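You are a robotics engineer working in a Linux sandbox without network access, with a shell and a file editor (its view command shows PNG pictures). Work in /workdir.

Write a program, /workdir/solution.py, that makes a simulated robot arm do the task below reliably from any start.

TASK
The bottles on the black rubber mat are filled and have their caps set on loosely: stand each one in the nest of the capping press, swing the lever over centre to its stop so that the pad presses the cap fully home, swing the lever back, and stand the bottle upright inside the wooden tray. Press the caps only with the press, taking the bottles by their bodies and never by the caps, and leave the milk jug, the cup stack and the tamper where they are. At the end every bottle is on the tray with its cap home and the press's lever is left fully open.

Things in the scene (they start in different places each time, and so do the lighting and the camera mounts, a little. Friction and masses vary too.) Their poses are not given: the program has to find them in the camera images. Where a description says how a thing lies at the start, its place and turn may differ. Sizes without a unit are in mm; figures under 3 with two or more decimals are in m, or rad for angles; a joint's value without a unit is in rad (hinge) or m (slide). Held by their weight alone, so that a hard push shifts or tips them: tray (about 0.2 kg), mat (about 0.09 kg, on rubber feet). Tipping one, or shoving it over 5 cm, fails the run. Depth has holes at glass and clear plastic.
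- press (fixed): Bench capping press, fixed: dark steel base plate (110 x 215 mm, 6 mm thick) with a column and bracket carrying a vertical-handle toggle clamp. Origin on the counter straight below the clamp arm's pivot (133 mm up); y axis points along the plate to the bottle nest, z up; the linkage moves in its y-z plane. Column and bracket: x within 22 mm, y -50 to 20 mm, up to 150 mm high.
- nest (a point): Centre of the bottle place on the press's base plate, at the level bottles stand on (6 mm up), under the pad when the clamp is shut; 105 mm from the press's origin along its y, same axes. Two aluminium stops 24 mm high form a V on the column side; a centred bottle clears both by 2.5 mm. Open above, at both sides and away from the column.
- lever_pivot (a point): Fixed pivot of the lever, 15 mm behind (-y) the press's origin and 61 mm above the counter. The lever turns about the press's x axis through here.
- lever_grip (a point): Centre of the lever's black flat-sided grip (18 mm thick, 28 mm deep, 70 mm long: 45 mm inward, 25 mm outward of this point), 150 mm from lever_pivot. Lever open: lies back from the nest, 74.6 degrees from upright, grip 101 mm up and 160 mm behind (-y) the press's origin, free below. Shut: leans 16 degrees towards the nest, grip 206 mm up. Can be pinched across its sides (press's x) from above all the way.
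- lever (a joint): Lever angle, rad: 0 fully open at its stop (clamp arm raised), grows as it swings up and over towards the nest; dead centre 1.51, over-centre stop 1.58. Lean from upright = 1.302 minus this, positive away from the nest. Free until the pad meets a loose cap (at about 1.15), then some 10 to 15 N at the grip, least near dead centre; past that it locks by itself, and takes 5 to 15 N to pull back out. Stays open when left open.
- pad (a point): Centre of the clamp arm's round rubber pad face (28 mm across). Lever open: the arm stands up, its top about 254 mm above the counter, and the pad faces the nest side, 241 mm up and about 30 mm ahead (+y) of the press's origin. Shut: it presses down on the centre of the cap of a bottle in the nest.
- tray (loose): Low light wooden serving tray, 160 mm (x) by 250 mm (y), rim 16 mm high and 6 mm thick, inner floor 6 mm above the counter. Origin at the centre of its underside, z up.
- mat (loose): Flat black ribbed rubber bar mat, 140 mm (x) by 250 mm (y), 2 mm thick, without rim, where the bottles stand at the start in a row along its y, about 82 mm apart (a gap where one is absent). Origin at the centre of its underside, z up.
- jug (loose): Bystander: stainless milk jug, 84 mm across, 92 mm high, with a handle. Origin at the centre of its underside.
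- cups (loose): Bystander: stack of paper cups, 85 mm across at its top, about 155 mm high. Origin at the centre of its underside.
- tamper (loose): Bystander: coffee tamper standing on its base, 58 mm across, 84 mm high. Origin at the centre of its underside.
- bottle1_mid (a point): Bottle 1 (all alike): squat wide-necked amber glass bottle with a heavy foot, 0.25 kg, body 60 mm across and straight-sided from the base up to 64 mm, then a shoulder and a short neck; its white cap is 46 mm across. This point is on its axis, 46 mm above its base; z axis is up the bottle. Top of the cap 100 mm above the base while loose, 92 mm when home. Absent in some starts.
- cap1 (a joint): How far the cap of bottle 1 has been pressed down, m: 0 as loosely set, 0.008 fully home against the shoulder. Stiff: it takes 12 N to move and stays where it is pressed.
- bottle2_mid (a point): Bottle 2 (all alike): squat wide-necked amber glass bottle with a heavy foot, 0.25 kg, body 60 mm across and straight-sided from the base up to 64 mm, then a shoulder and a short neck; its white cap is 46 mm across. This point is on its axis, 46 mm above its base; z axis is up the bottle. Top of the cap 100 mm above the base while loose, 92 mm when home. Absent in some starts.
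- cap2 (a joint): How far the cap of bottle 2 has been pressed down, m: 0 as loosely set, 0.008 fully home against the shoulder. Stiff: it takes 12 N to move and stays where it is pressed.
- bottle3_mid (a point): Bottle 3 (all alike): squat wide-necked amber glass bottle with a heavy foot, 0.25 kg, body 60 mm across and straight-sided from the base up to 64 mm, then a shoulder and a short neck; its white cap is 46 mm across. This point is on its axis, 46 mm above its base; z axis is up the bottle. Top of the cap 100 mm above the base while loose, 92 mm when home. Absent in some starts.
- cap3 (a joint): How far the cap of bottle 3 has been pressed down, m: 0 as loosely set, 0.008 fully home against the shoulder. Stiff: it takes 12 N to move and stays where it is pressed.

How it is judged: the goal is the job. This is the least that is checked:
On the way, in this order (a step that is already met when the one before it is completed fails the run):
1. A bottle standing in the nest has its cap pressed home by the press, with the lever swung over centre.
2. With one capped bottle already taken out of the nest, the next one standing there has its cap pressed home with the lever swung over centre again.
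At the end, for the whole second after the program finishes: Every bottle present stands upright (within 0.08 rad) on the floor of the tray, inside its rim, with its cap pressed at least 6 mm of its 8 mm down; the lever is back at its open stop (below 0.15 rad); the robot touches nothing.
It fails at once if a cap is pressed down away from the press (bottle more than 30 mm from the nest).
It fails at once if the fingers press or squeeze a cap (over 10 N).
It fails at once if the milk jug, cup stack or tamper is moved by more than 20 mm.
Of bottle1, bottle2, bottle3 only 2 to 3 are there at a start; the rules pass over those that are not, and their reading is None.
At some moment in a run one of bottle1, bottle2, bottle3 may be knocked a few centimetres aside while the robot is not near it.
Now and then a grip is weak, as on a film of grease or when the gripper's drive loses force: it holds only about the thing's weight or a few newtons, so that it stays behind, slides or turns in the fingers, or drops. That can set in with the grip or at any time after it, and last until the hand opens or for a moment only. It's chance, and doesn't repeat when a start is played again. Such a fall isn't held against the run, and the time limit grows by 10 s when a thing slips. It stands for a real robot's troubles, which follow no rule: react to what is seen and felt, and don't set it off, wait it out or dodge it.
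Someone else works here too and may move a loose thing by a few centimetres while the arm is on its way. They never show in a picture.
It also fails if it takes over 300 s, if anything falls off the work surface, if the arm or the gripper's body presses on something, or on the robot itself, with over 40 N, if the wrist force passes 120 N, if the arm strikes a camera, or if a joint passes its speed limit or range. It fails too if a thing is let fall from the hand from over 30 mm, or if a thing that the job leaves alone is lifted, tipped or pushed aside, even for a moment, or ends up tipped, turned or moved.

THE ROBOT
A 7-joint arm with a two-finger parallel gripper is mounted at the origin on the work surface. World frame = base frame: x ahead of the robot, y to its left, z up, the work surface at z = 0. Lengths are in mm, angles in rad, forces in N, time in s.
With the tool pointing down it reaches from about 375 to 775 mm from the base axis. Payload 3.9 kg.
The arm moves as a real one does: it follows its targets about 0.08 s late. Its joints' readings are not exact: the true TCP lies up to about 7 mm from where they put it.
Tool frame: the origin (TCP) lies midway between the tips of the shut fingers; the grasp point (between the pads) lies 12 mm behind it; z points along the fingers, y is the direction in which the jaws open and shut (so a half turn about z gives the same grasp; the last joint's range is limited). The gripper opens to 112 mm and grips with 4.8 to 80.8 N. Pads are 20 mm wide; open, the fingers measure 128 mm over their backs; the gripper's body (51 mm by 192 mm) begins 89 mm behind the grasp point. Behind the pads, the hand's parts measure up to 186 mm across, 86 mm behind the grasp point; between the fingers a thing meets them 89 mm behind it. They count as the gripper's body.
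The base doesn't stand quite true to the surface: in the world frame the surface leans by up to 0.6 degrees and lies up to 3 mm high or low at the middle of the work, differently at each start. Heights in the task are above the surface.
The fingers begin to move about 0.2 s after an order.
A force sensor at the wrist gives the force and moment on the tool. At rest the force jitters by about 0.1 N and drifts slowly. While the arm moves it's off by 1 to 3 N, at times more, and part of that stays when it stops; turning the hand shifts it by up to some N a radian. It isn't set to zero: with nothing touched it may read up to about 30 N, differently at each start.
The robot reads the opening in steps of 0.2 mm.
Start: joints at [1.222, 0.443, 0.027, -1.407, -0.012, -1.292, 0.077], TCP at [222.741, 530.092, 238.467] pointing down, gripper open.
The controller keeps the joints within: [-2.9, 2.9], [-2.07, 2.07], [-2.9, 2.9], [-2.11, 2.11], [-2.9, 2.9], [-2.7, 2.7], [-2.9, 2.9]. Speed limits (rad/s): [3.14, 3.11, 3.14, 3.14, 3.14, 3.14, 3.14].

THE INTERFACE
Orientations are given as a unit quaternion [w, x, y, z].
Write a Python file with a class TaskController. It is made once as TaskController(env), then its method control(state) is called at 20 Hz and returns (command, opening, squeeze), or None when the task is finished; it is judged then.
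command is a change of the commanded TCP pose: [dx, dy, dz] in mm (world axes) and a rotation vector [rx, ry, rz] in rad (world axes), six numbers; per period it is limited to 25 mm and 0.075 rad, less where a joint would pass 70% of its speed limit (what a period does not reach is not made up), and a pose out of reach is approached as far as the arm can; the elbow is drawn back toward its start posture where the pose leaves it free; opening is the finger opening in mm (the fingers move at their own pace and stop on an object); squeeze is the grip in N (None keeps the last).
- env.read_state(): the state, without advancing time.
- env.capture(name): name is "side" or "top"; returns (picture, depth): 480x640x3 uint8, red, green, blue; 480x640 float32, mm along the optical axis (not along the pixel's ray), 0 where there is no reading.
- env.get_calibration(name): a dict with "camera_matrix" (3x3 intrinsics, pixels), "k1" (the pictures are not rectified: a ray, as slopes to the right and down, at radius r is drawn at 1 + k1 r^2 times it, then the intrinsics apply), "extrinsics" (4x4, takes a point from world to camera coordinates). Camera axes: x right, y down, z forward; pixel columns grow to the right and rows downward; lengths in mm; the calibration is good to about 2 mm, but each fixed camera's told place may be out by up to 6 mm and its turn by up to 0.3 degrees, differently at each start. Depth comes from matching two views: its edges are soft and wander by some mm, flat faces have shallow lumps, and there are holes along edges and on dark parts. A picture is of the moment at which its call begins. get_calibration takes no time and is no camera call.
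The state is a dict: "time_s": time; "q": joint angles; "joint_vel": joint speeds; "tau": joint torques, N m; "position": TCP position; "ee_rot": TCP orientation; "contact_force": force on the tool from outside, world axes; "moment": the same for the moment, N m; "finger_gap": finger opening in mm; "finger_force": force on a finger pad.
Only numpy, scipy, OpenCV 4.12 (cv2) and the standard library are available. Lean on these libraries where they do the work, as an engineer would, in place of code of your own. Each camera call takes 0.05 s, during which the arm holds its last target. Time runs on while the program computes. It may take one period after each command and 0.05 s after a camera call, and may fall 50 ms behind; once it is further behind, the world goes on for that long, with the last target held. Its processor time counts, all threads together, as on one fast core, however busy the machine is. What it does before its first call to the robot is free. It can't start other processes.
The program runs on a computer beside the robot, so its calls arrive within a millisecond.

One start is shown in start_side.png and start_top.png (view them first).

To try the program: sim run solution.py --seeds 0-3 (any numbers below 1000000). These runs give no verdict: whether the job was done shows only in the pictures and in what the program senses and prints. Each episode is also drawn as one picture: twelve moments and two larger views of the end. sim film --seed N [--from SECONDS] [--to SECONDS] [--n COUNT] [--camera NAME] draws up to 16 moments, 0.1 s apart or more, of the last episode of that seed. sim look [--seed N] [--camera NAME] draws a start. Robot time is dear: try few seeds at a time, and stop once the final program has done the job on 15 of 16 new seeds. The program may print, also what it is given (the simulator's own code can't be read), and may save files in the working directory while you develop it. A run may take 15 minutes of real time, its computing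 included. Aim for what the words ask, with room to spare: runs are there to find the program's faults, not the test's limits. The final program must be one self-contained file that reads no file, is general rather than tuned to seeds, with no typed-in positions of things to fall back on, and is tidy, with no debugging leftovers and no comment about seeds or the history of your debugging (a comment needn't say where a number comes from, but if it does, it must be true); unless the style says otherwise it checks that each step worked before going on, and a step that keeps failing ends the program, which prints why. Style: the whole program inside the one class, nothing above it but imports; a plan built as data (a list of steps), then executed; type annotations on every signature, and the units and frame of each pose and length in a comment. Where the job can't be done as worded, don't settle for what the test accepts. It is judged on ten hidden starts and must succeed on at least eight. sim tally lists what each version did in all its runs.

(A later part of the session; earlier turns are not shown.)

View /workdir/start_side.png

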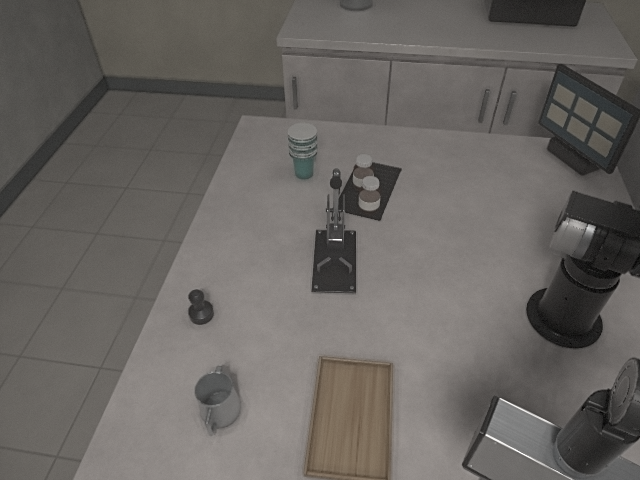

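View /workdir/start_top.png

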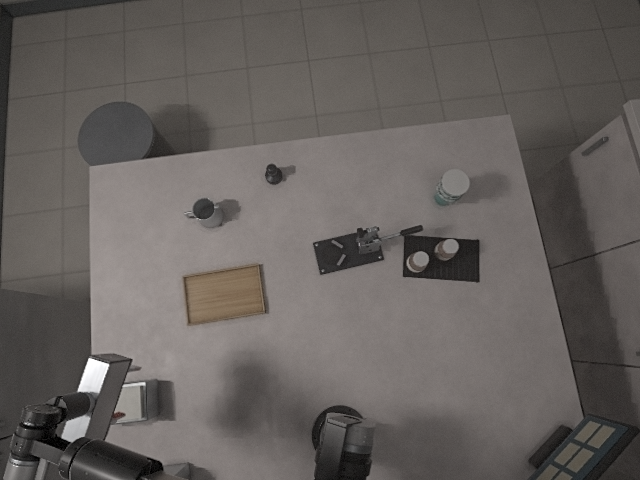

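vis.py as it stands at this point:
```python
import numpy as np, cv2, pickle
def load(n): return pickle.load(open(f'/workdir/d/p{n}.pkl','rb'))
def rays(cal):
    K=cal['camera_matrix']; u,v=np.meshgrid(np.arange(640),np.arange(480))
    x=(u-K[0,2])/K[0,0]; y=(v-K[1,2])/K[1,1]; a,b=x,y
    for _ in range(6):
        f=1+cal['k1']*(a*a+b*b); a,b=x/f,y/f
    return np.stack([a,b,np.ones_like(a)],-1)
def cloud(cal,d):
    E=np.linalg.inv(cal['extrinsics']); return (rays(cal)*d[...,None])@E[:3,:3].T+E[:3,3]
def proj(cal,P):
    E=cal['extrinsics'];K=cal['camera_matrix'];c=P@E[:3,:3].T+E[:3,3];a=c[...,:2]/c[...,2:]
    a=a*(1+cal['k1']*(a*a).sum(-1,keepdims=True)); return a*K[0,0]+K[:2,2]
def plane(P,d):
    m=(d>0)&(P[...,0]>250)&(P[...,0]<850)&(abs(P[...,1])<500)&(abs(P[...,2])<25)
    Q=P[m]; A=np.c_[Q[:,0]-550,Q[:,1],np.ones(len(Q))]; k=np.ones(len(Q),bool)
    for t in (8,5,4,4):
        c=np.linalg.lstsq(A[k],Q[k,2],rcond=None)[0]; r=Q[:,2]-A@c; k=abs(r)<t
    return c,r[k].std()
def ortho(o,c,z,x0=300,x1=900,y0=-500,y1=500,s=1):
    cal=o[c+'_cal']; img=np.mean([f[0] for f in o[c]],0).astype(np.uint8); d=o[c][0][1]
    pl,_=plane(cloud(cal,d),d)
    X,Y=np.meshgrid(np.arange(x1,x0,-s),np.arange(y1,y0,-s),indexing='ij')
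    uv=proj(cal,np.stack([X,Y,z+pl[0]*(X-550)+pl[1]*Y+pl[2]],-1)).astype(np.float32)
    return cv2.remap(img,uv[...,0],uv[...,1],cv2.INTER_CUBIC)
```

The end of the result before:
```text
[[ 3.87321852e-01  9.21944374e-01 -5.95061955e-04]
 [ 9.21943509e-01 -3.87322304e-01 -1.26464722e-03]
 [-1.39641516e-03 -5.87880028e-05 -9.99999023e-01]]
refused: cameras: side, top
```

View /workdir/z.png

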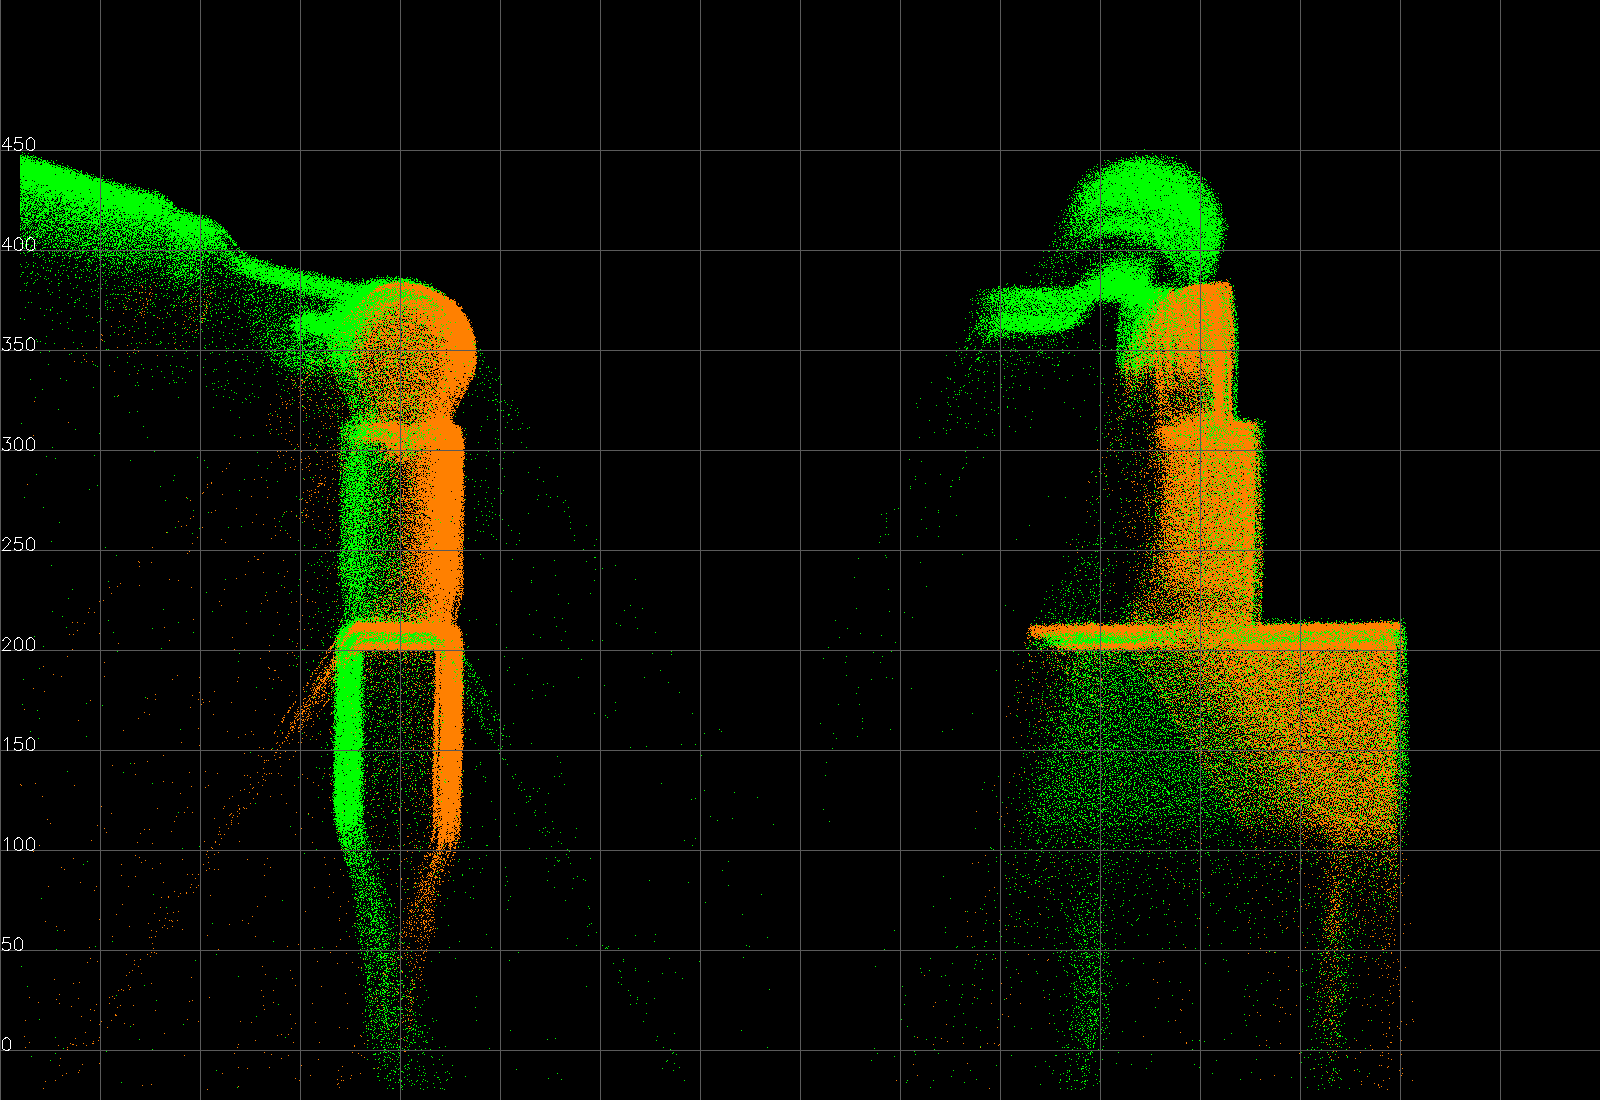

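```bash
cd /workdir; cat > head.py <<'E'
from collections.abc import Callable, Generator
from dataclasses import dataclass
from typing import Any

import cv2
import numpy as np
from scipy import ndimage, optimize, sparse, spatial
from scipy.spatial.transform import Rotation


class TaskController:
    """Caps every bottle in the toggle press and stands it on the tray.

    Units: mm, rad, N, s. Frames:
      world    the robot's base frame, as its joint readings tell it;
      counter  the top camera's idea of the world, levelled so that z is the height above the
               counter; positions are in this frame unless a comment names another;
      press    origin on the counter below the clamp arm's pivot, y towards the nest, z up;
      tray     origin at the centre of its underside, y along its length.
    A planar pose is [x mm, y mm, yaw rad] in the counter frame. The hand always points down;
    its yaw is that of the tool's x axis, which is square to the direction the jaws move in.
    """

    Array = np.ndarray
    Command = tuple[np.ndarray, float, float]  # pose change (world; mm, rad), opening mm, grip N
    Motion = Generator[Command, None, Any]

    class StepFailed(Exception):
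        """A check failed; `resume` names the step to go back to (default: the same step)."""

        def __init__(self, why: str, resume: str | None = None) -> None:
            super().__init__(why)
            self.resume = resume

    @dataclass
    class Camera:
        matrix: np.ndarray  # 3x3 intrinsics, pixels
        k1: float
        rays: np.ndarray  # per pixel, counter axes, mm per mm of depth
        axes: np.ndarray  # 3x3, camera axes to counter axes
        centre: np.ndarray  # mm, counter frame

    @dataclass
    class View:
        camera: "TaskController.Camera"
        colour: np.ndarray  # RGB, float
        points: np.ndarray  # per pixel, mm, counter frame; NaN without a depth reading

    @dataclass
    class Bottle:
        name: str
        xy: np.ndarray  # where its axis was last known to be, mm, counter frame
        top: float  # top of its cap, mm above the counter
        seen: bool = True  # found in the latest look

    @dataclass
    class Step:
        name: str
        action: Callable[..., Generator]
        bottle: "TaskController.Bottle | None" = None
        failures: int = 0

    # Press: mm, press frame.
    PLATE_SIZE = (110.0, 215.0)
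    PLATE_CENTRE = (0.0, 47.5)
    PLATE_TOP = 6.0
    NEST = (0.0, 105.0)
    STOP_DISTANCE = 32.5  # nest centre to the face of each stop; the faces lie at 45 degrees
    PIVOT = (-15.0, 61.0)  # the lever's, y and z
    LEVER_LENGTH = 150.0  # pivot to the centre of the grip
    GRIP_THICKNESS = 18.0
    # Lever angles: rad from the open stop.
    UPRIGHT, PAD_MEETS_CAP, DEAD_CENTRE, SHUT = 1.302, 1.15, 1.51, 1.58
    # Bottle: mm; heights are above its base.
    BODY_RADIUS, CAP_RADIUS = 30.0, 23.0
    CAP_LOOSE, CAP_HOME = 100.0, 92.0
    # Tray and mat: mm, own frames.
    TRAY_SIZE = (160.0, 250.0)
    TRAY_FLOOR, RIM_TOP, RIM_THICKNESS = 6.0, 16.0, 6.0
    # Searched part of the counter: mm, counter frame.
    AREA_LOW, AREA_HIGH = (230.0, -560.0), (850.0, 560.0)
#CONST
E
cat > vision.py <<'E'
    # ------------------------------------------------------------------ planar geometry

    @staticmethod
    def turned(vectors: Any, angle: float) -> Array:
        """Planar vectors turned by `angle` rad."""
        c, s = np.cos(angle), np.sin(angle)
        return np.asarray(vectors, float) @ np.array([[c, s], [-s, c]])

    def from_frame(self, pose: Array, xy: Any) -> Array:
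        """Points in the frame of a planar pose to the counter frame, mm."""
        return pose[:2] + self.turned(xy, pose[2])

    def into_frame(self, pose: Array, xy: Array) -> Array:
        """Points in the counter frame to the frame of a planar pose, mm."""
        return self.turned(xy - pose[:2], -pose[2])

    def grid(self, cell: float) -> Array:
        """Cell centres of a map of the searched area, mm, indexed [x, y]."""
        axes = [np.arange(lo, hi, cell) for lo, hi in zip(self.AREA_LOW, self.AREA_HIGH)]
        return np.stack(np.meshgrid(*axes, indexing="ij"), -1)

    def in_area(self, points: Array) -> Array:
        x, y = points[..., 0], points[..., 1]
        (x0, y0), (x1, y1) = self.AREA_LOW, self.AREA_HIGH
        return (x > x0) & (x < x1) & (y > y0) & (y < y1)

    # ------------------------------------------------------------------ cameras

    def mount_camera(self, name: str) -> Camera:
        """The camera as its calibration tells it, in the world frame until it is levelled."""
        told = self.env.get_calibration(name)
        matrix, pose = np.asarray(told["camera_matrix"]), np.linalg.inv(told["extrinsics"])
        pixels = np.mgrid[:480, :640][::-1].reshape(2, -1).T.astype(np.float32)
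        slopes = cv2.undistortPoints(pixels[:, None], matrix, np.array([told["k1"], 0, 0, 0]))
        rays = cv2.convertPointsToHomogeneous(slopes).reshape(480, 640, 3) @ pose[:3, :3].T
        return self.Camera(matrix, told["k1"], rays.astype(np.float32), pose[:3, :3], pose[:3, 3])

    def capture(self, name: str, frames: int) -> View:
        """The mean of several pictures of the scene at rest."""
        camera = self.cameras[name]
        colours, depths = zip(*(self.env.capture(name) for _ in range(frames)))
        readings = np.count_nonzero(depths, axis=0).astype(np.float32)
        depth = sum(depths) / np.where(2 * readings > frames, readings, np.nan)
        points = camera.rays * depth[..., None] + camera.centre.astype(np.float32)
        return self.View(camera, np.mean(colours, 0, dtype=np.float32), points)

    def level_camera(self, name: str) -> Array:
        """Make the counter this camera's plane z = 0; returns the slope dz/d(x, y) it had."""
        points = self.capture(name, 3).points[::3, ::3]
        points = points[self.in_area(points) & (np.abs(points[..., 2]) < 25)].astype(float)
        middle = points.mean(0)
        design = np.c_[points[:, :2] - middle[:2], np.ones(len(points))]
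        flat = np.ones(len(points), bool)
        for tolerance in (8.0, 4.0, 3.0, 3.0):  # mm
            plane = np.linalg.lstsq(design[flat], points[flat, 2], rcond=None)[0]
            flat = np.abs(design @ plane - points[:, 2]) < tolerance
        turn = Rotation.from_rotvec([-plane[1], plane[0], 0]).as_matrix()
        camera = self.cameras[name]
        camera.centre = turn @ (camera.centre - [*middle[:2], plane[2]]) + [*middle[:2], 0]
        camera.axes = turn @ camera.axes
        camera.rays = (camera.rays @ turn.T).astype(np.float32)
        return plane[:2]

    @staticmethod
    def sample(view: View, image: Array, xy: Array, z: float) -> Array:
        """`image` at the pixels that show the 2-D array of points `xy` at height `z` (mm)."""
        camera = view.camera
        local = xy @ camera.axes[:2] + (z * camera.axes[2] - camera.centre @ camera.axes)
        slopes = local[..., :2] / local[..., 2:]
        slopes *= 1 + camera.k1 * (slopes[..., :1] ** 2 + slopes[..., 1:] ** 2)
        pixels = slopes * np.diag(camera.matrix)[:2] + camera.matrix[:2, 2]
        return cv2.remap(np.ascontiguousarray(image, np.float32), pixels.astype(np.float32),
                         None, cv2.INTER_LINEAR, borderValue=np.nan)

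    def raised_points(self, views: list[View]) -> Array:
        """All points over 20 mm above the searched area, mm."""
        points = np.vstack([view.points[view.points[..., 2] > 20] for view in views])
        return points[self.in_area(points)]

    # ------------------------------------------------------------------ finding things

    def fit_rectangle(self, layers: list[tuple[View, Array]], pose: Array,
                      size: tuple[float, float], height: float, reach: float) -> Array:
        """Refine the planar pose of a slab that is brighter than its surroundings in each layer.

        Its outline is looked for within `reach` mm of where `pose` puts it.
        """
        across = np.arange(-reach, reach + 0.25, 0.5)
        edges, normals, distances = [], [], []
        for view, image in layers:
            for side in range(4):
                normal = self.turned([1, 0], side * np.pi / 2)
                half_out, half_along = size[side % 2] / 2, size[1 - side % 2] / 2
                along = np.arange(6 - half_along, half_along - 5, 4.0)
                local = ((half_out + across)[None, :, None] * normal
                         + along[:, None, None] * self.turned(normal, np.pi / 2))
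                xy = self.from_frame(pose, local)
                faces_camera = self.into_frame(pose, view.camera.centre[:2]) @ normal > half_out
                profiles = self.sample(view, image, xy, 0.0 if faces_camera else height)
                fall = -ndimage.gaussian_filter1d(profiles, 3, order=1)
                rows = np.flatnonzero(np.isfinite(fall).all(1))
                if len(rows):
                    edges.append(xy[rows, fall[rows].argmax(1)])
                    normals.append(np.tile(normal, (len(rows), 1)))
                    distances.append(np.full(len(rows), half_out))
        if not edges:
            return pose
        edges, normals, distances = map(np.concatenate, (edges, normals, distances))

        def misfit(trial: np.ndarray) -> np.ndarray:
            outline = (self.into_frame(trial, edges) * normals).sum(1) - distances
            return np.r_[outline, 0.1 * (trial - pose)]

        rough = optimize.least_squares(misfit, pose, loss="soft_l1", x_scale=[1, 1, 0.01]).x
        return optimize.least_squares(misfit, rough, loss="cauchy", x_scale=[1, 1, 0.01]).x

    def find_press_roughly(self, views: list[View]) -> Array:
        """Planar pose of the open press, from its raised arm, its lever and its stops."""
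        points = self.raised_points(views)
        away = np.linalg.norm(points[:, :2] - self.state["position"][:2], axis=1) > 200
        tall = points[away & (points[:, 2] > 180) & (points[:, 2] < 260), :2]
        if len(tall) < 30:
            raise self.StepFailed("the press's raised arm is not in view")
        arm = np.median(tall, 0)
        model = np.array([[0, -180, 118], [0, -150, 112], [0, -120, 104], [0, -80, 84],
                          [26, 79, 30], [-26, 79, 30]], float)  # mm, press frame
        cloud = spatial.cKDTree(points)
        poses = [np.r_[arm, yaw] for yaw in np.radians(np.arange(-180, 180, 1.5))]
        misses = [np.minimum(cloud.query(np.c_[self.from_frame(pose, model[:, :2]), model[:, 2]],
                                         distance_upper_bound=30)[0], 30).mean() for pose in poses]
        if min(misses) > 14:
            raise self.StepFailed("nothing in view has the shape of the open press")
        return poses[int(np.argmin(misses))]

    def fit_press(self, view: View, rough: Array) -> Array:
        """Planar pose of the press in one camera, from the outline of its dark plate."""
        plate = np.r_[self.from_frame(rough, self.PLATE_CENTRE), rough[2]]
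        layers = [(view, -view.colour.mean(2))]
        for reach in (20.0, 9.0, 5.0):  # mm
            plate = self.fit_rectangle(layers, plate, self.PLATE_SIZE, self.PLATE_TOP, reach)
        return np.r_[self.from_frame(plate, -np.array(self.PLATE_CENTRE)), plate[2]]

    def find_tray(self, views: list[View]) -> Array:
        """Planar pose of the tray, from the colour of its wood where nothing hides it."""
        cell = 5.0  # mm
        grid, layers = self.grid(cell), []
        for view in views:
            red, _, blue = cv2.split(view.colour)
            warmth = (red - blue) / (red + blue + 20)
            hidden = ~(cv2.medianBlur(np.nan_to_num(view.points[..., 2], nan=99.0), 3) < 28)
            warmth -= np.median(warmth[::8, ::8][~hidden[::8, ::8]])
            wood = np.clip(warmth / 0.07 - 1, -1, 1)
            layers.append((view, np.where(ndimage.binary_dilation(hidden), np.nan, wood)))
        votes = sum(np.nan_to_num(self.sample(view, wood, grid, 8.0)) for view, wood in layers)
        offsets = np.moveaxis(np.mgrid[-30:31, -30:31], 0, -1) * cell
        best, pose = -np.inf, np.zeros(3)
        for yaw in np.radians(np.arange(-90, 90, 4)):
            inside = np.abs(self.turned(offsets, -yaw)) < np.array(self.TRAY_SIZE) / 2
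            score = cv2.filter2D(votes, -1, inside.all(-1).astype(np.float32),
                                 borderType=cv2.BORDER_CONSTANT)
            if score.max() > best:
                best, pose = score.max(), np.r_[grid.reshape(-1, 2)[score.argmax()], yaw]
        if best * cell ** 2 < 0.2 * np.prod(self.TRAY_SIZE):
            raise self.StepFailed("the tray is not in view")
        for reach in (12.0, 5.0):  # mm
            pose = self.fit_rectangle(layers, pose, self.TRAY_SIZE, self.RIM_TOP, reach)
        return pose

    def measure_cap(self, view: View, xy: Array) -> Array | None:
        """Centre of the top of a cap near `xy` (mm), or None unless a whole cap shows there."""
        patch = np.moveaxis(np.mgrid[-36:37, -36:37], 0, -1).astype(float)  # 1 mm cells
        radius = np.linalg.norm(patch, axis=-1)
        heights = np.nan_to_num(view.points[..., 2])
        top, band = self.CAP_LOOSE, 5.0  # the band takes in the upper part of the cap's side
        for _ in range(3):
            seen = self.sample(view, heights, xy + patch, top - band / 2)
            top = float(np.median(seen[radius < 15]))
            if not self.CAP_HOME - 8 < top < self.CAP_LOOSE + 16:
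                return None
            is_cap = self.sample(view, np.abs(heights - top) < band, xy + patch, top - band / 2)
            weights = np.nan_to_num(is_cap) * (radius < 31)
            if weights.sum() < 0.6 * np.pi * self.CAP_RADIUS ** 2:
                return None
            xy = xy + np.tensordot(weights, patch) / weights.sum()
        hidden = np.mean(seen[radius < self.CAP_RADIUS + 2] > top + 15)
        whole = is_cap[radius < 17].mean() > 0.9 and is_cap[radius > 31].mean() < 0.15
        return np.r_[xy, top] if whole and hidden < 0.03 else None

    def find_caps(self, views: list[View]) -> list[Array]:
        """Centres of the tops of the caps of all standing bottles in view, mm."""
        cell = 4.0  # mm
        grid = self.grid(cell)
        radius = np.hypot(*np.mgrid[-9:10, -9:10]) * cell
        disc, ring = radius < 20, (radius > 29) & (radius < 37)
        template = disc / disc.sum() - ring / ring.sum()
        sightings: list[list[np.ndarray]] = []
        for view in views:
            cap_high = np.abs(view.points[..., 2] - self.CAP_LOOSE) < 13
            cap_high = np.nan_to_num(self.sample(view, cap_high, grid, self.CAP_LOOSE))
            score = cv2.filter2D(cap_high, -1, template)
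            for xy in grid[(score > 0.6) & (score == ndimage.maximum_filter(score, 11))]:
                cap = self.measure_cap(view, xy)
                if cap is None or self.on_press(cap[:2]):
                    continue
                same = [s for s in sightings if np.linalg.norm(s[0] - cap) < self.CAP_RADIUS]
                if same:
                    same[0].append(cap)
                else:
                    sightings.append([cap])
        return [np.mean(caps, 0) for caps in sightings]

    def on_press(self, xy: Array) -> bool:
        """Whether a point (mm) lies on the press's column or lever, seen from above."""
        x, y = self.into_frame(self.press, xy)
        return abs(x) < 25 and -190 < y < 40

    def find_lever(self, views: list[View]) -> float:
        """Lever angle, rad: of the rearmost thing on the grip's arc, as the arm may stand there."""
        points = self.raised_points(views)
        x, y = self.into_frame(self.press, points[:, :2]).T
        back, up = self.PIVOT[0] - y, points[:, 2] - self.PIVOT[1]
        radius, angle = np.hypot(back, up), self.UPRIGHT - np.arctan2(back, up)
        angle = angle[(np.abs(x) < 13) & (radius > 115) & (radius < 170) & (angle > -0.2)]
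        trials = np.arange(-0.05, self.SHUT + 0.2, 0.01)
        support = (np.abs(angle - trials[:, None]) < 0.1).sum(1)
        if support.max(initial=0) < 40:
            raise self.StepFailed("the lever's grip is not in view")
        grip = angle[np.abs(angle - trials[np.argmax(support >= 40)] - 0.1) < 0.25]
        # Only the faces turned to the cameras show; the leading one is 14 mm off the centre line.
        return float(np.percentile(grip, 85) - 14 / self.LEVER_LENGTH)

E
cat > t1.py <<'E'
import sys,time
from vis import *
exec(open('head.py').read()+open('vision.py').read())
class Env:
    def __init__(s,o): s.o=o; s.i=0
    def get_calibration(s,n): return s.o[n+'_cal']
    def capture(s,n): s.i+=1; return s.o[n][s.i%4]
np.set_printoptions(precision=1,suppress=True,linewidth=200)
ims=[]
for n in range(12):
    o=load(n); T=TaskController(); T.env=Env(o); T.state=o['st']; t0=time.process_time()
    T.cameras={c:T.mount_camera(c) for c in ('top','side')}
    for c in T.cameras: T.level_camera(c)
    V=[T.capture(c,4) for c in T.cameras]
    r=T.find_press_roughly(V); ps=[T.fit_press(v,r) for v in V]; T.press=ps[0]
    k=[1,1,57.3]
    T.cameras['side'].centre[:2]+=T.from_frame(ps[0],T.PLATE_CENTRE)-T.from_frame(ps[1],T.PLATE_CENTRE)
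    t1=time.process_time();V=[T.capture(c,3) for c in T.cameras]; t2=time.process_time()
    tr=T.find_tray(V);t3=time.process_time(); caps=T.find_caps(V);t4=time.process_time()
    print(n,'press',ps[0]*k,(r-ps[0])*k,(ps[1]-ps[0])*k,'tray',tr*k,(T.find_tray(V[1:])-T.find_tray(V[:1]))*k,'lever %.3f'%T.find_lever(V),np.diff([t0,t1,t2,t3,t4])*1000)
    for c in caps:
        a,b=[T.measure_cap(v,c[:2]) for v in V]; print('    ',c,a,None if a is None or b is None else b-a)
    g=T.grid(1.); im=np.dstack([T.sample(V[0],V[0].colour[...,i],g,6) for i in (2,1,0)]); im=np.nan_to_num(im*1.4).clip(0,255).astype(np.uint8)
    for p,s in ((tr,T.TRAY_SIZE),(np.r_[T.from_frame(ps[0],T.PLATE_CENTRE),ps[0][2]],T.PLATE_SIZE)):
        q=T.from_frame(p,np.array([[1,1],[1,-1],[-1,-1],[-1,1]])*s/2)-T.AREA_LOW; cv2.polylines(im,[q[:,::-1].round().astype(np.int32)],True,(0,0,255))
    ims.append(cv2.resize(im[::-1,::-1],None,fx=.6,fy=.6,interpolation=cv2.INTER_AREA))
cv2.imwrite('z.png',np.vstack([np.hstack(ims[i*3:i*3+3]) for i in range(4)]))
E
OMP_NUM_THREADS=1 OPENBLAS_NUM_THREADS=1 python3 t1.py
```

View /workdir/z.png

```text
0 press [696.7 -39.7  -6.7] [-6.9  2.6 -0.8] [-6.7 -1.8 -0. ] tray [544.9 204.8  -4.7] [-0.7  2.9  0.1] lever 0.011 [206.8  21.5 115.8  49.4]
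     [ 501.3 -287.8  102.4] [ 499.5 -288.6  101.9] [3.6 1.5 1.1]
     [ 504.8 -127.7  103.4] [ 502.5 -127.4  103.2] [ 4.5 -0.6  0.3]
     [ 525.  -213.8  102.4] [ 525.1 -214.5  102.6] [-0.3  1.3 -0.4]
1 press [563.3  69.3   3.5] [ 0.5  4.3 -0.5] [  3.1 -13.2  -0.3] tray [329.4 390.2   0.4] [-0.1  6.7  0.1] lever 0.019 [152.9  17.4  99.5  42. ]
     [ 434.3 -244.6  101.9] [ 434.3 -244.3  102.3] [-0.1 -0.7 -0.8]
     [ 437.5 -324.4  101.5] [ 436.3 -325.2  102.1] [ 2.4  1.6 -1.1]
     [ 444.  -159.6  101.8] [ 443.6 -159.7  101.4] [1.3 0.2 1.3]
2 press [622.3  83.5   7. ] [-1.6  8.7 -1. ] [0.3 1.  0.2] tray [ 364.7 -222.4   -2.4] [2.9 3.6 0.1] lever 0.018 [150.6  16.4  98.8  39.3]
     [431.5 297.5 102. ] [431.6 296.4 102.7] [-0.3  3.3 -2.2]
     [443.4 382.4 103. ] [443.1 380.6 102.1] [0.4 2.7 1.3]
3 press [610.2  66.8   5.3] [-1.2 13.6 -0.8] [ 2.1 -0.1  0.1] tray [440.6 399.9  -3.4] [-3.8  4.   0.5] lever 0.024 [155.5  18.3 101.6  46.9]
     [ 384.9 -359.9  103.2] [ 383.4 -363.2  103.4] [ 2.9  6.5 -0.3]
     [ 411.3 -286.1  102. ] [ 411.2 -287.5  101.4] [0.3 4.4 1.7]
     [ 431.4 -199.2  102.6] [ 431.  -201.6  102.1] [0.9 4.9 1. ]
4 press [653.2  37.9  19.6] [ 0.1  7.7 -3.1] [4.5 0.1 0.1] tray [490.6 369.   -0.6] [-5.4 -1.   0.5] lever 0.021 [153.4  19.1 114.6  50.5]
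     [ 571.  -119.5  103.1] [ 570.3 -117.7  102.5] [ 1.3 -3.6  1.2]
     [ 576.9 -277.8  101.5] [ 573.2 -277.5  100.8] [ 7.4 -0.6  1.3]
     [ 576.8 -207.8  103.3] [ 574.7 -206.7  102.9] [ 4.4 -2.2  0.8]
5 press [575.4 -38.5  -1.7] [-2.  11.   0.2] [-0.8  4.8 -0.3] tray [490.2 347.9   0.4] [-1.5  0.6 -0. ] lever 0.002 [156.8  17.9 100.6  43.8]
     [ 396.1 -389.4  102. ] [ 395.8 -389.6  102.1] [ 0.9  0.6 -0.3]
     [ 428.  -318.   101.8] [ 427.9 -318.5  101.7] [0.3 0.9 0.4]
     [ 471.8 -251.5  103. ] [ 472.5 -251.2  102.9] [-1.4 -0.6  0.4]
6 press [663.9  -4.  -14.7] [-1.2  9.8 -0.3] [ 1.3  6.3 -0.3] tray [ 514.4 -326.5    3.5] [0.4 7.  1. ] lever 0.020 [161.7  17.2 108.9  38.2]
     [531.1 115.6 103.2] [530.3 112.5 103.7] [ 1.6  6.  -1.2]
     [563.1 273.8 102. ] [561.9 272.3 102.2] [ 3.5  4.6 -0.6]
7 press [558.8  58.4  -4.2] [ 0.2 15.1  1.2] [ 2.1  4.2 -0.2] tray [339.4 417.8  -1.9] [0.4 1.  0. ] lever 0.019 [151.6  17.8 100.2  46.9]
     [ 505.5 -253.3  102.7] [ 504.3 -253.9  102.9] [ 3.6  1.7 -0.6]
     [ 547.3 -410.6  102.1] [ 545.1 -410.3  103.1] [ 4.4 -0.5 -2.2]
     [ 550.5 -329.1  102.3] [ 549.5 -328.4  102.3] [ 2.  -1.3  0.1]
8 press [578.3  15.3  -9.4] [-4.3  4.8  0.4] [-5.1 -4.3  0. ] tray [ 436.5 -290.    -2.4] [3.2 4.8 0.1] lever 0.013 [174.7  19.8 135.6  49.7]
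     [412.6 161.7 103. ] [411.9 160.2 103.7] [ 1.9  4.7 -2.2]
     [433.1 321.7 102.7] [432.6 319.7 102.7] [0.8 3.1 0.1]
9 press [594.5   7.3  -8.4] [-5.3  9.2  2.4] [-5.7  4.7  0.1] tray [ 392.5 -373.6   -3.7] [ 2.6  1.8 -0.2] lever 0.010 [171.   17.1  93.8  40.8]
     [484.3 253.1 101.9] [483.3 250.8 102. ] [ 1.5  3.4 -0.2]
     [515.5 337.  103. ] [516.1 335.  103.9] [-1.1  4.2 -1.8]
10 press [675.3 -61.5 -19.4] [-1.7 10.1 -0.1] [-1.2  6.9  0.1] tray [560.2 355.9  -1.6] [-1.6  0.3 -0.5] lever 0.007 [170.8  19.6  99.6  32.3]
     [ 469.  -314.4  103.5] [ 468.  -314.6  103.3] [3.  0.6 0.7]
     [ 477.9 -384.5  101.8] [ 478.  -384.2  101.7] [-0.1 -0.4  0.3]
11 press [ 583.8 -132.1  -35.1] [ 8.1  4.1 -2.4] [12.9  0.4 -0.1] tray [ 354.7 -237.3    0.3] [ 0.4  4.  -0. ] lever 0.005 [151.6  17.4 101.   55.3]
     [416.1 207.5 102.2] [415.6 204.1 101.4] [1.2 6.8 1.6]
     [472.5 276.5 102.3] [471.7 274.2 102.2] [1.7 4.5 0.3]
     [500.4 353.8 101.7] [500.3 348.8 101.9] [ 0.2  6.6 -0.1]
```

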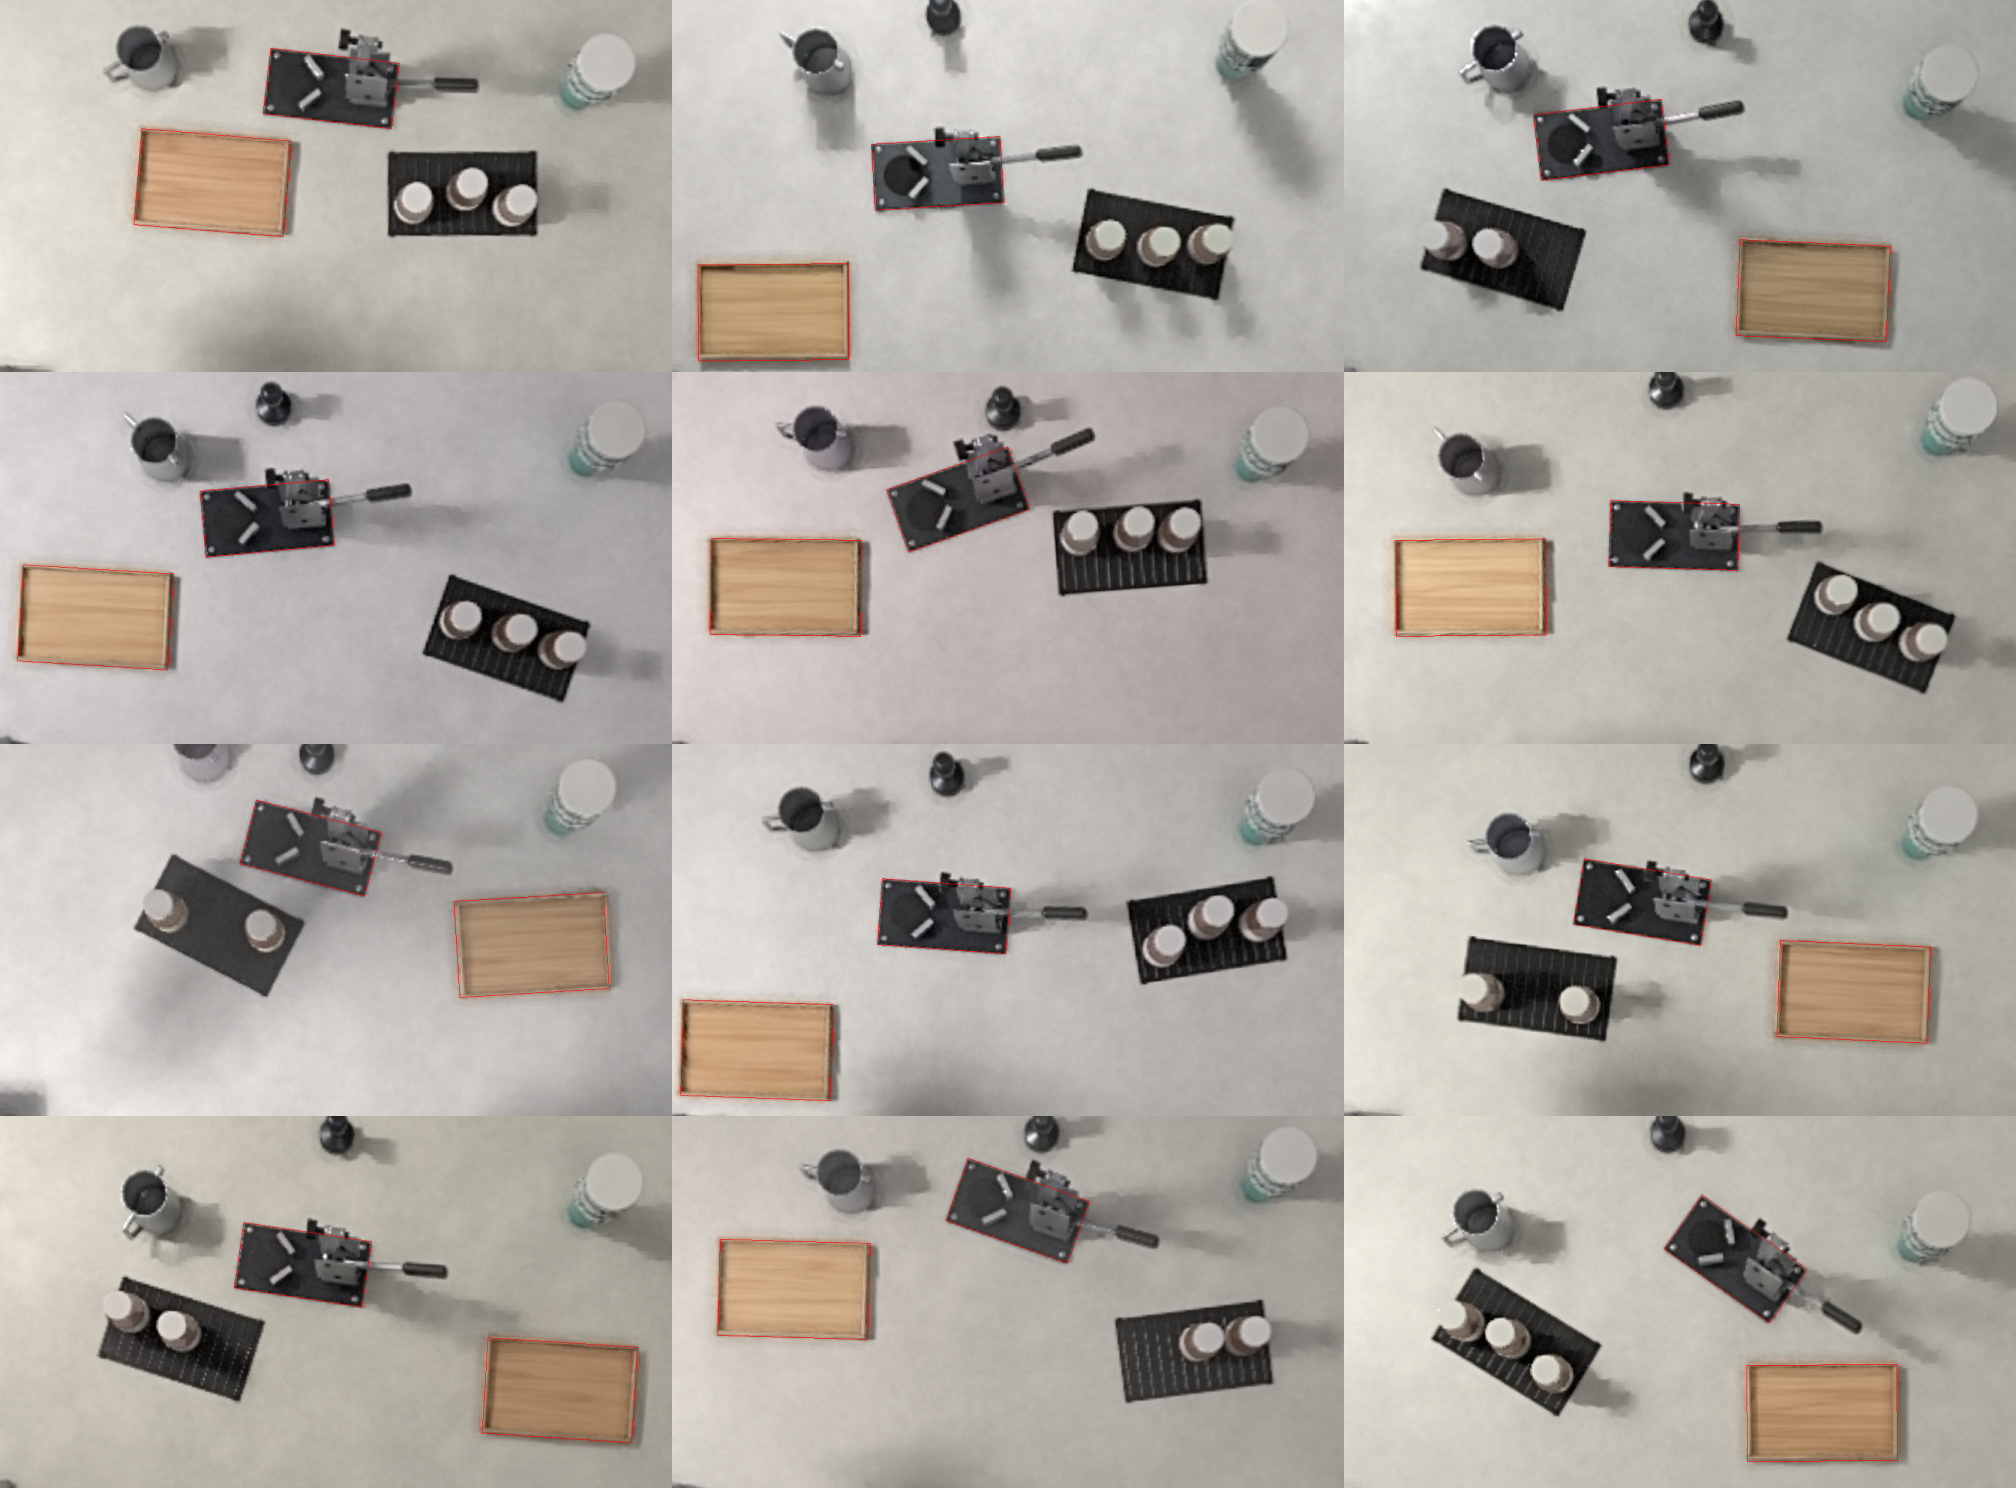

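```bash
cd /workdir; cat > t2.py <<'E'
exec(open('t1.py').read().split('ims=[]')[0])
tiles=[]
for n in (0,3,4,6,11,1):
    o=load(n); T=TaskController(); T.env=Env(o); T.state=o['st']
    T.cameras={c:T.mount_camera(c) for c in ('top','side')}
    for c in T.cameras: T.level_camera(c)
    V=[T.capture(c,4) for c in T.cameras]
    r=T.find_press_roughly(V); ps=[T.fit_press(v,r) for v in V]; T.press=ps[0]
    T.cameras['side'].centre[:2]+=T.from_frame(ps[0],T.PLATE_CENTRE)-T.from_frame(ps[1],T.PLATE_CENTRE)
    V=[T.capture(c,4) for c in T.cameras]; caps=T.find_caps(V); row=[]
    for c in (caps*2)[:3]:
        for v,name in zip(V,T.cameras):
            a=T.measure_cap(v,c[:2]); s=[T.measure_cap(T.capture(name,1),c[:2]) for _ in range(4)]
            print(n,name,np.std([x for x in s if x is not None],0),sum(x is None for x in s),end='   ')
            g=np.moveaxis(np.mgrid[-160:160,-160:160],0,-1)/4+a[:2]
            im=np.dstack([T.sample(v,v.colour[...,i],g,a[2]) for i in (2,1,0)]); im=np.nan_to_num(im*1.4).clip(0,255).astype(np.uint8)
            cv2.circle(im,(160,160),92,(0,0,255)); row.append(im[::-1,::-1])
        print()
    tiles.append(np.hstack(row))
cv2.imwrite('z.png',np.vstack(tiles))
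E
python3 t2.py
```

View /workdir/z.png

```text
0 top [0.3 0.3 1.1] 1   0 side [0.5 0.3 0.2] 0   
0 top [0.3 0.2 0.4] 0   0 side [0.4 0.6 0.8] 0   
0 top [0.2 0.3 0.5] 0   0 side [0.3 0.8 0.2] 0   
3 top [0.1 0.6 0.8] 1   3 side [0.4 0.7 0.8] 0   
3 top [0.3 0.3 0.3] 0   3 side [0.4 0.2 0.5] 0   
3 top [0.2 0.8 0.9] 0   3 side [0.7 0.7 0.7] 0   
4 top [0.8 0.4 0.2] 1   4 side [0.3 0.7 1. ] 0   
4 top [0.1 0.1 0.7] 2   4 side [0.4 1.  0.7] 0   
4 top [0.4 0.2 0.5] 0   4 side [0.2 0.6 0.7] 0   
6 top [0.5 0.4 0.6] 0   6 side [0.3 0.3 0.4] 0   
6 top [0.8 0.4 0.3] 0   6 side [0.4 0.2 0.2] 0   
6 top [0.5 0.4 0.6] 0   6 side [0.3 0.3 0.4] 0   
11 top [0.4 0.4 0.4] 1   11 side [0.4 0.3 0.2] 0   
11 top [0.7 0.2 0.7] 1   11 side [0.4 0.3 0.3] 0   
11 top [0.3 0.2 0.4] 0   11 side [0.1 0.2 0.1] 0   
1 top [0.1 0.5 0.2] 2   1 side [0.4 0.6 0.4] 0   
1 top [0.8 0.4 0.5] 0   1 side [0.4 0.5 0.6] 0   
1 top [0.1 0.4 0.5] 0   1 side [0.7 0.3 0.3] 0
```

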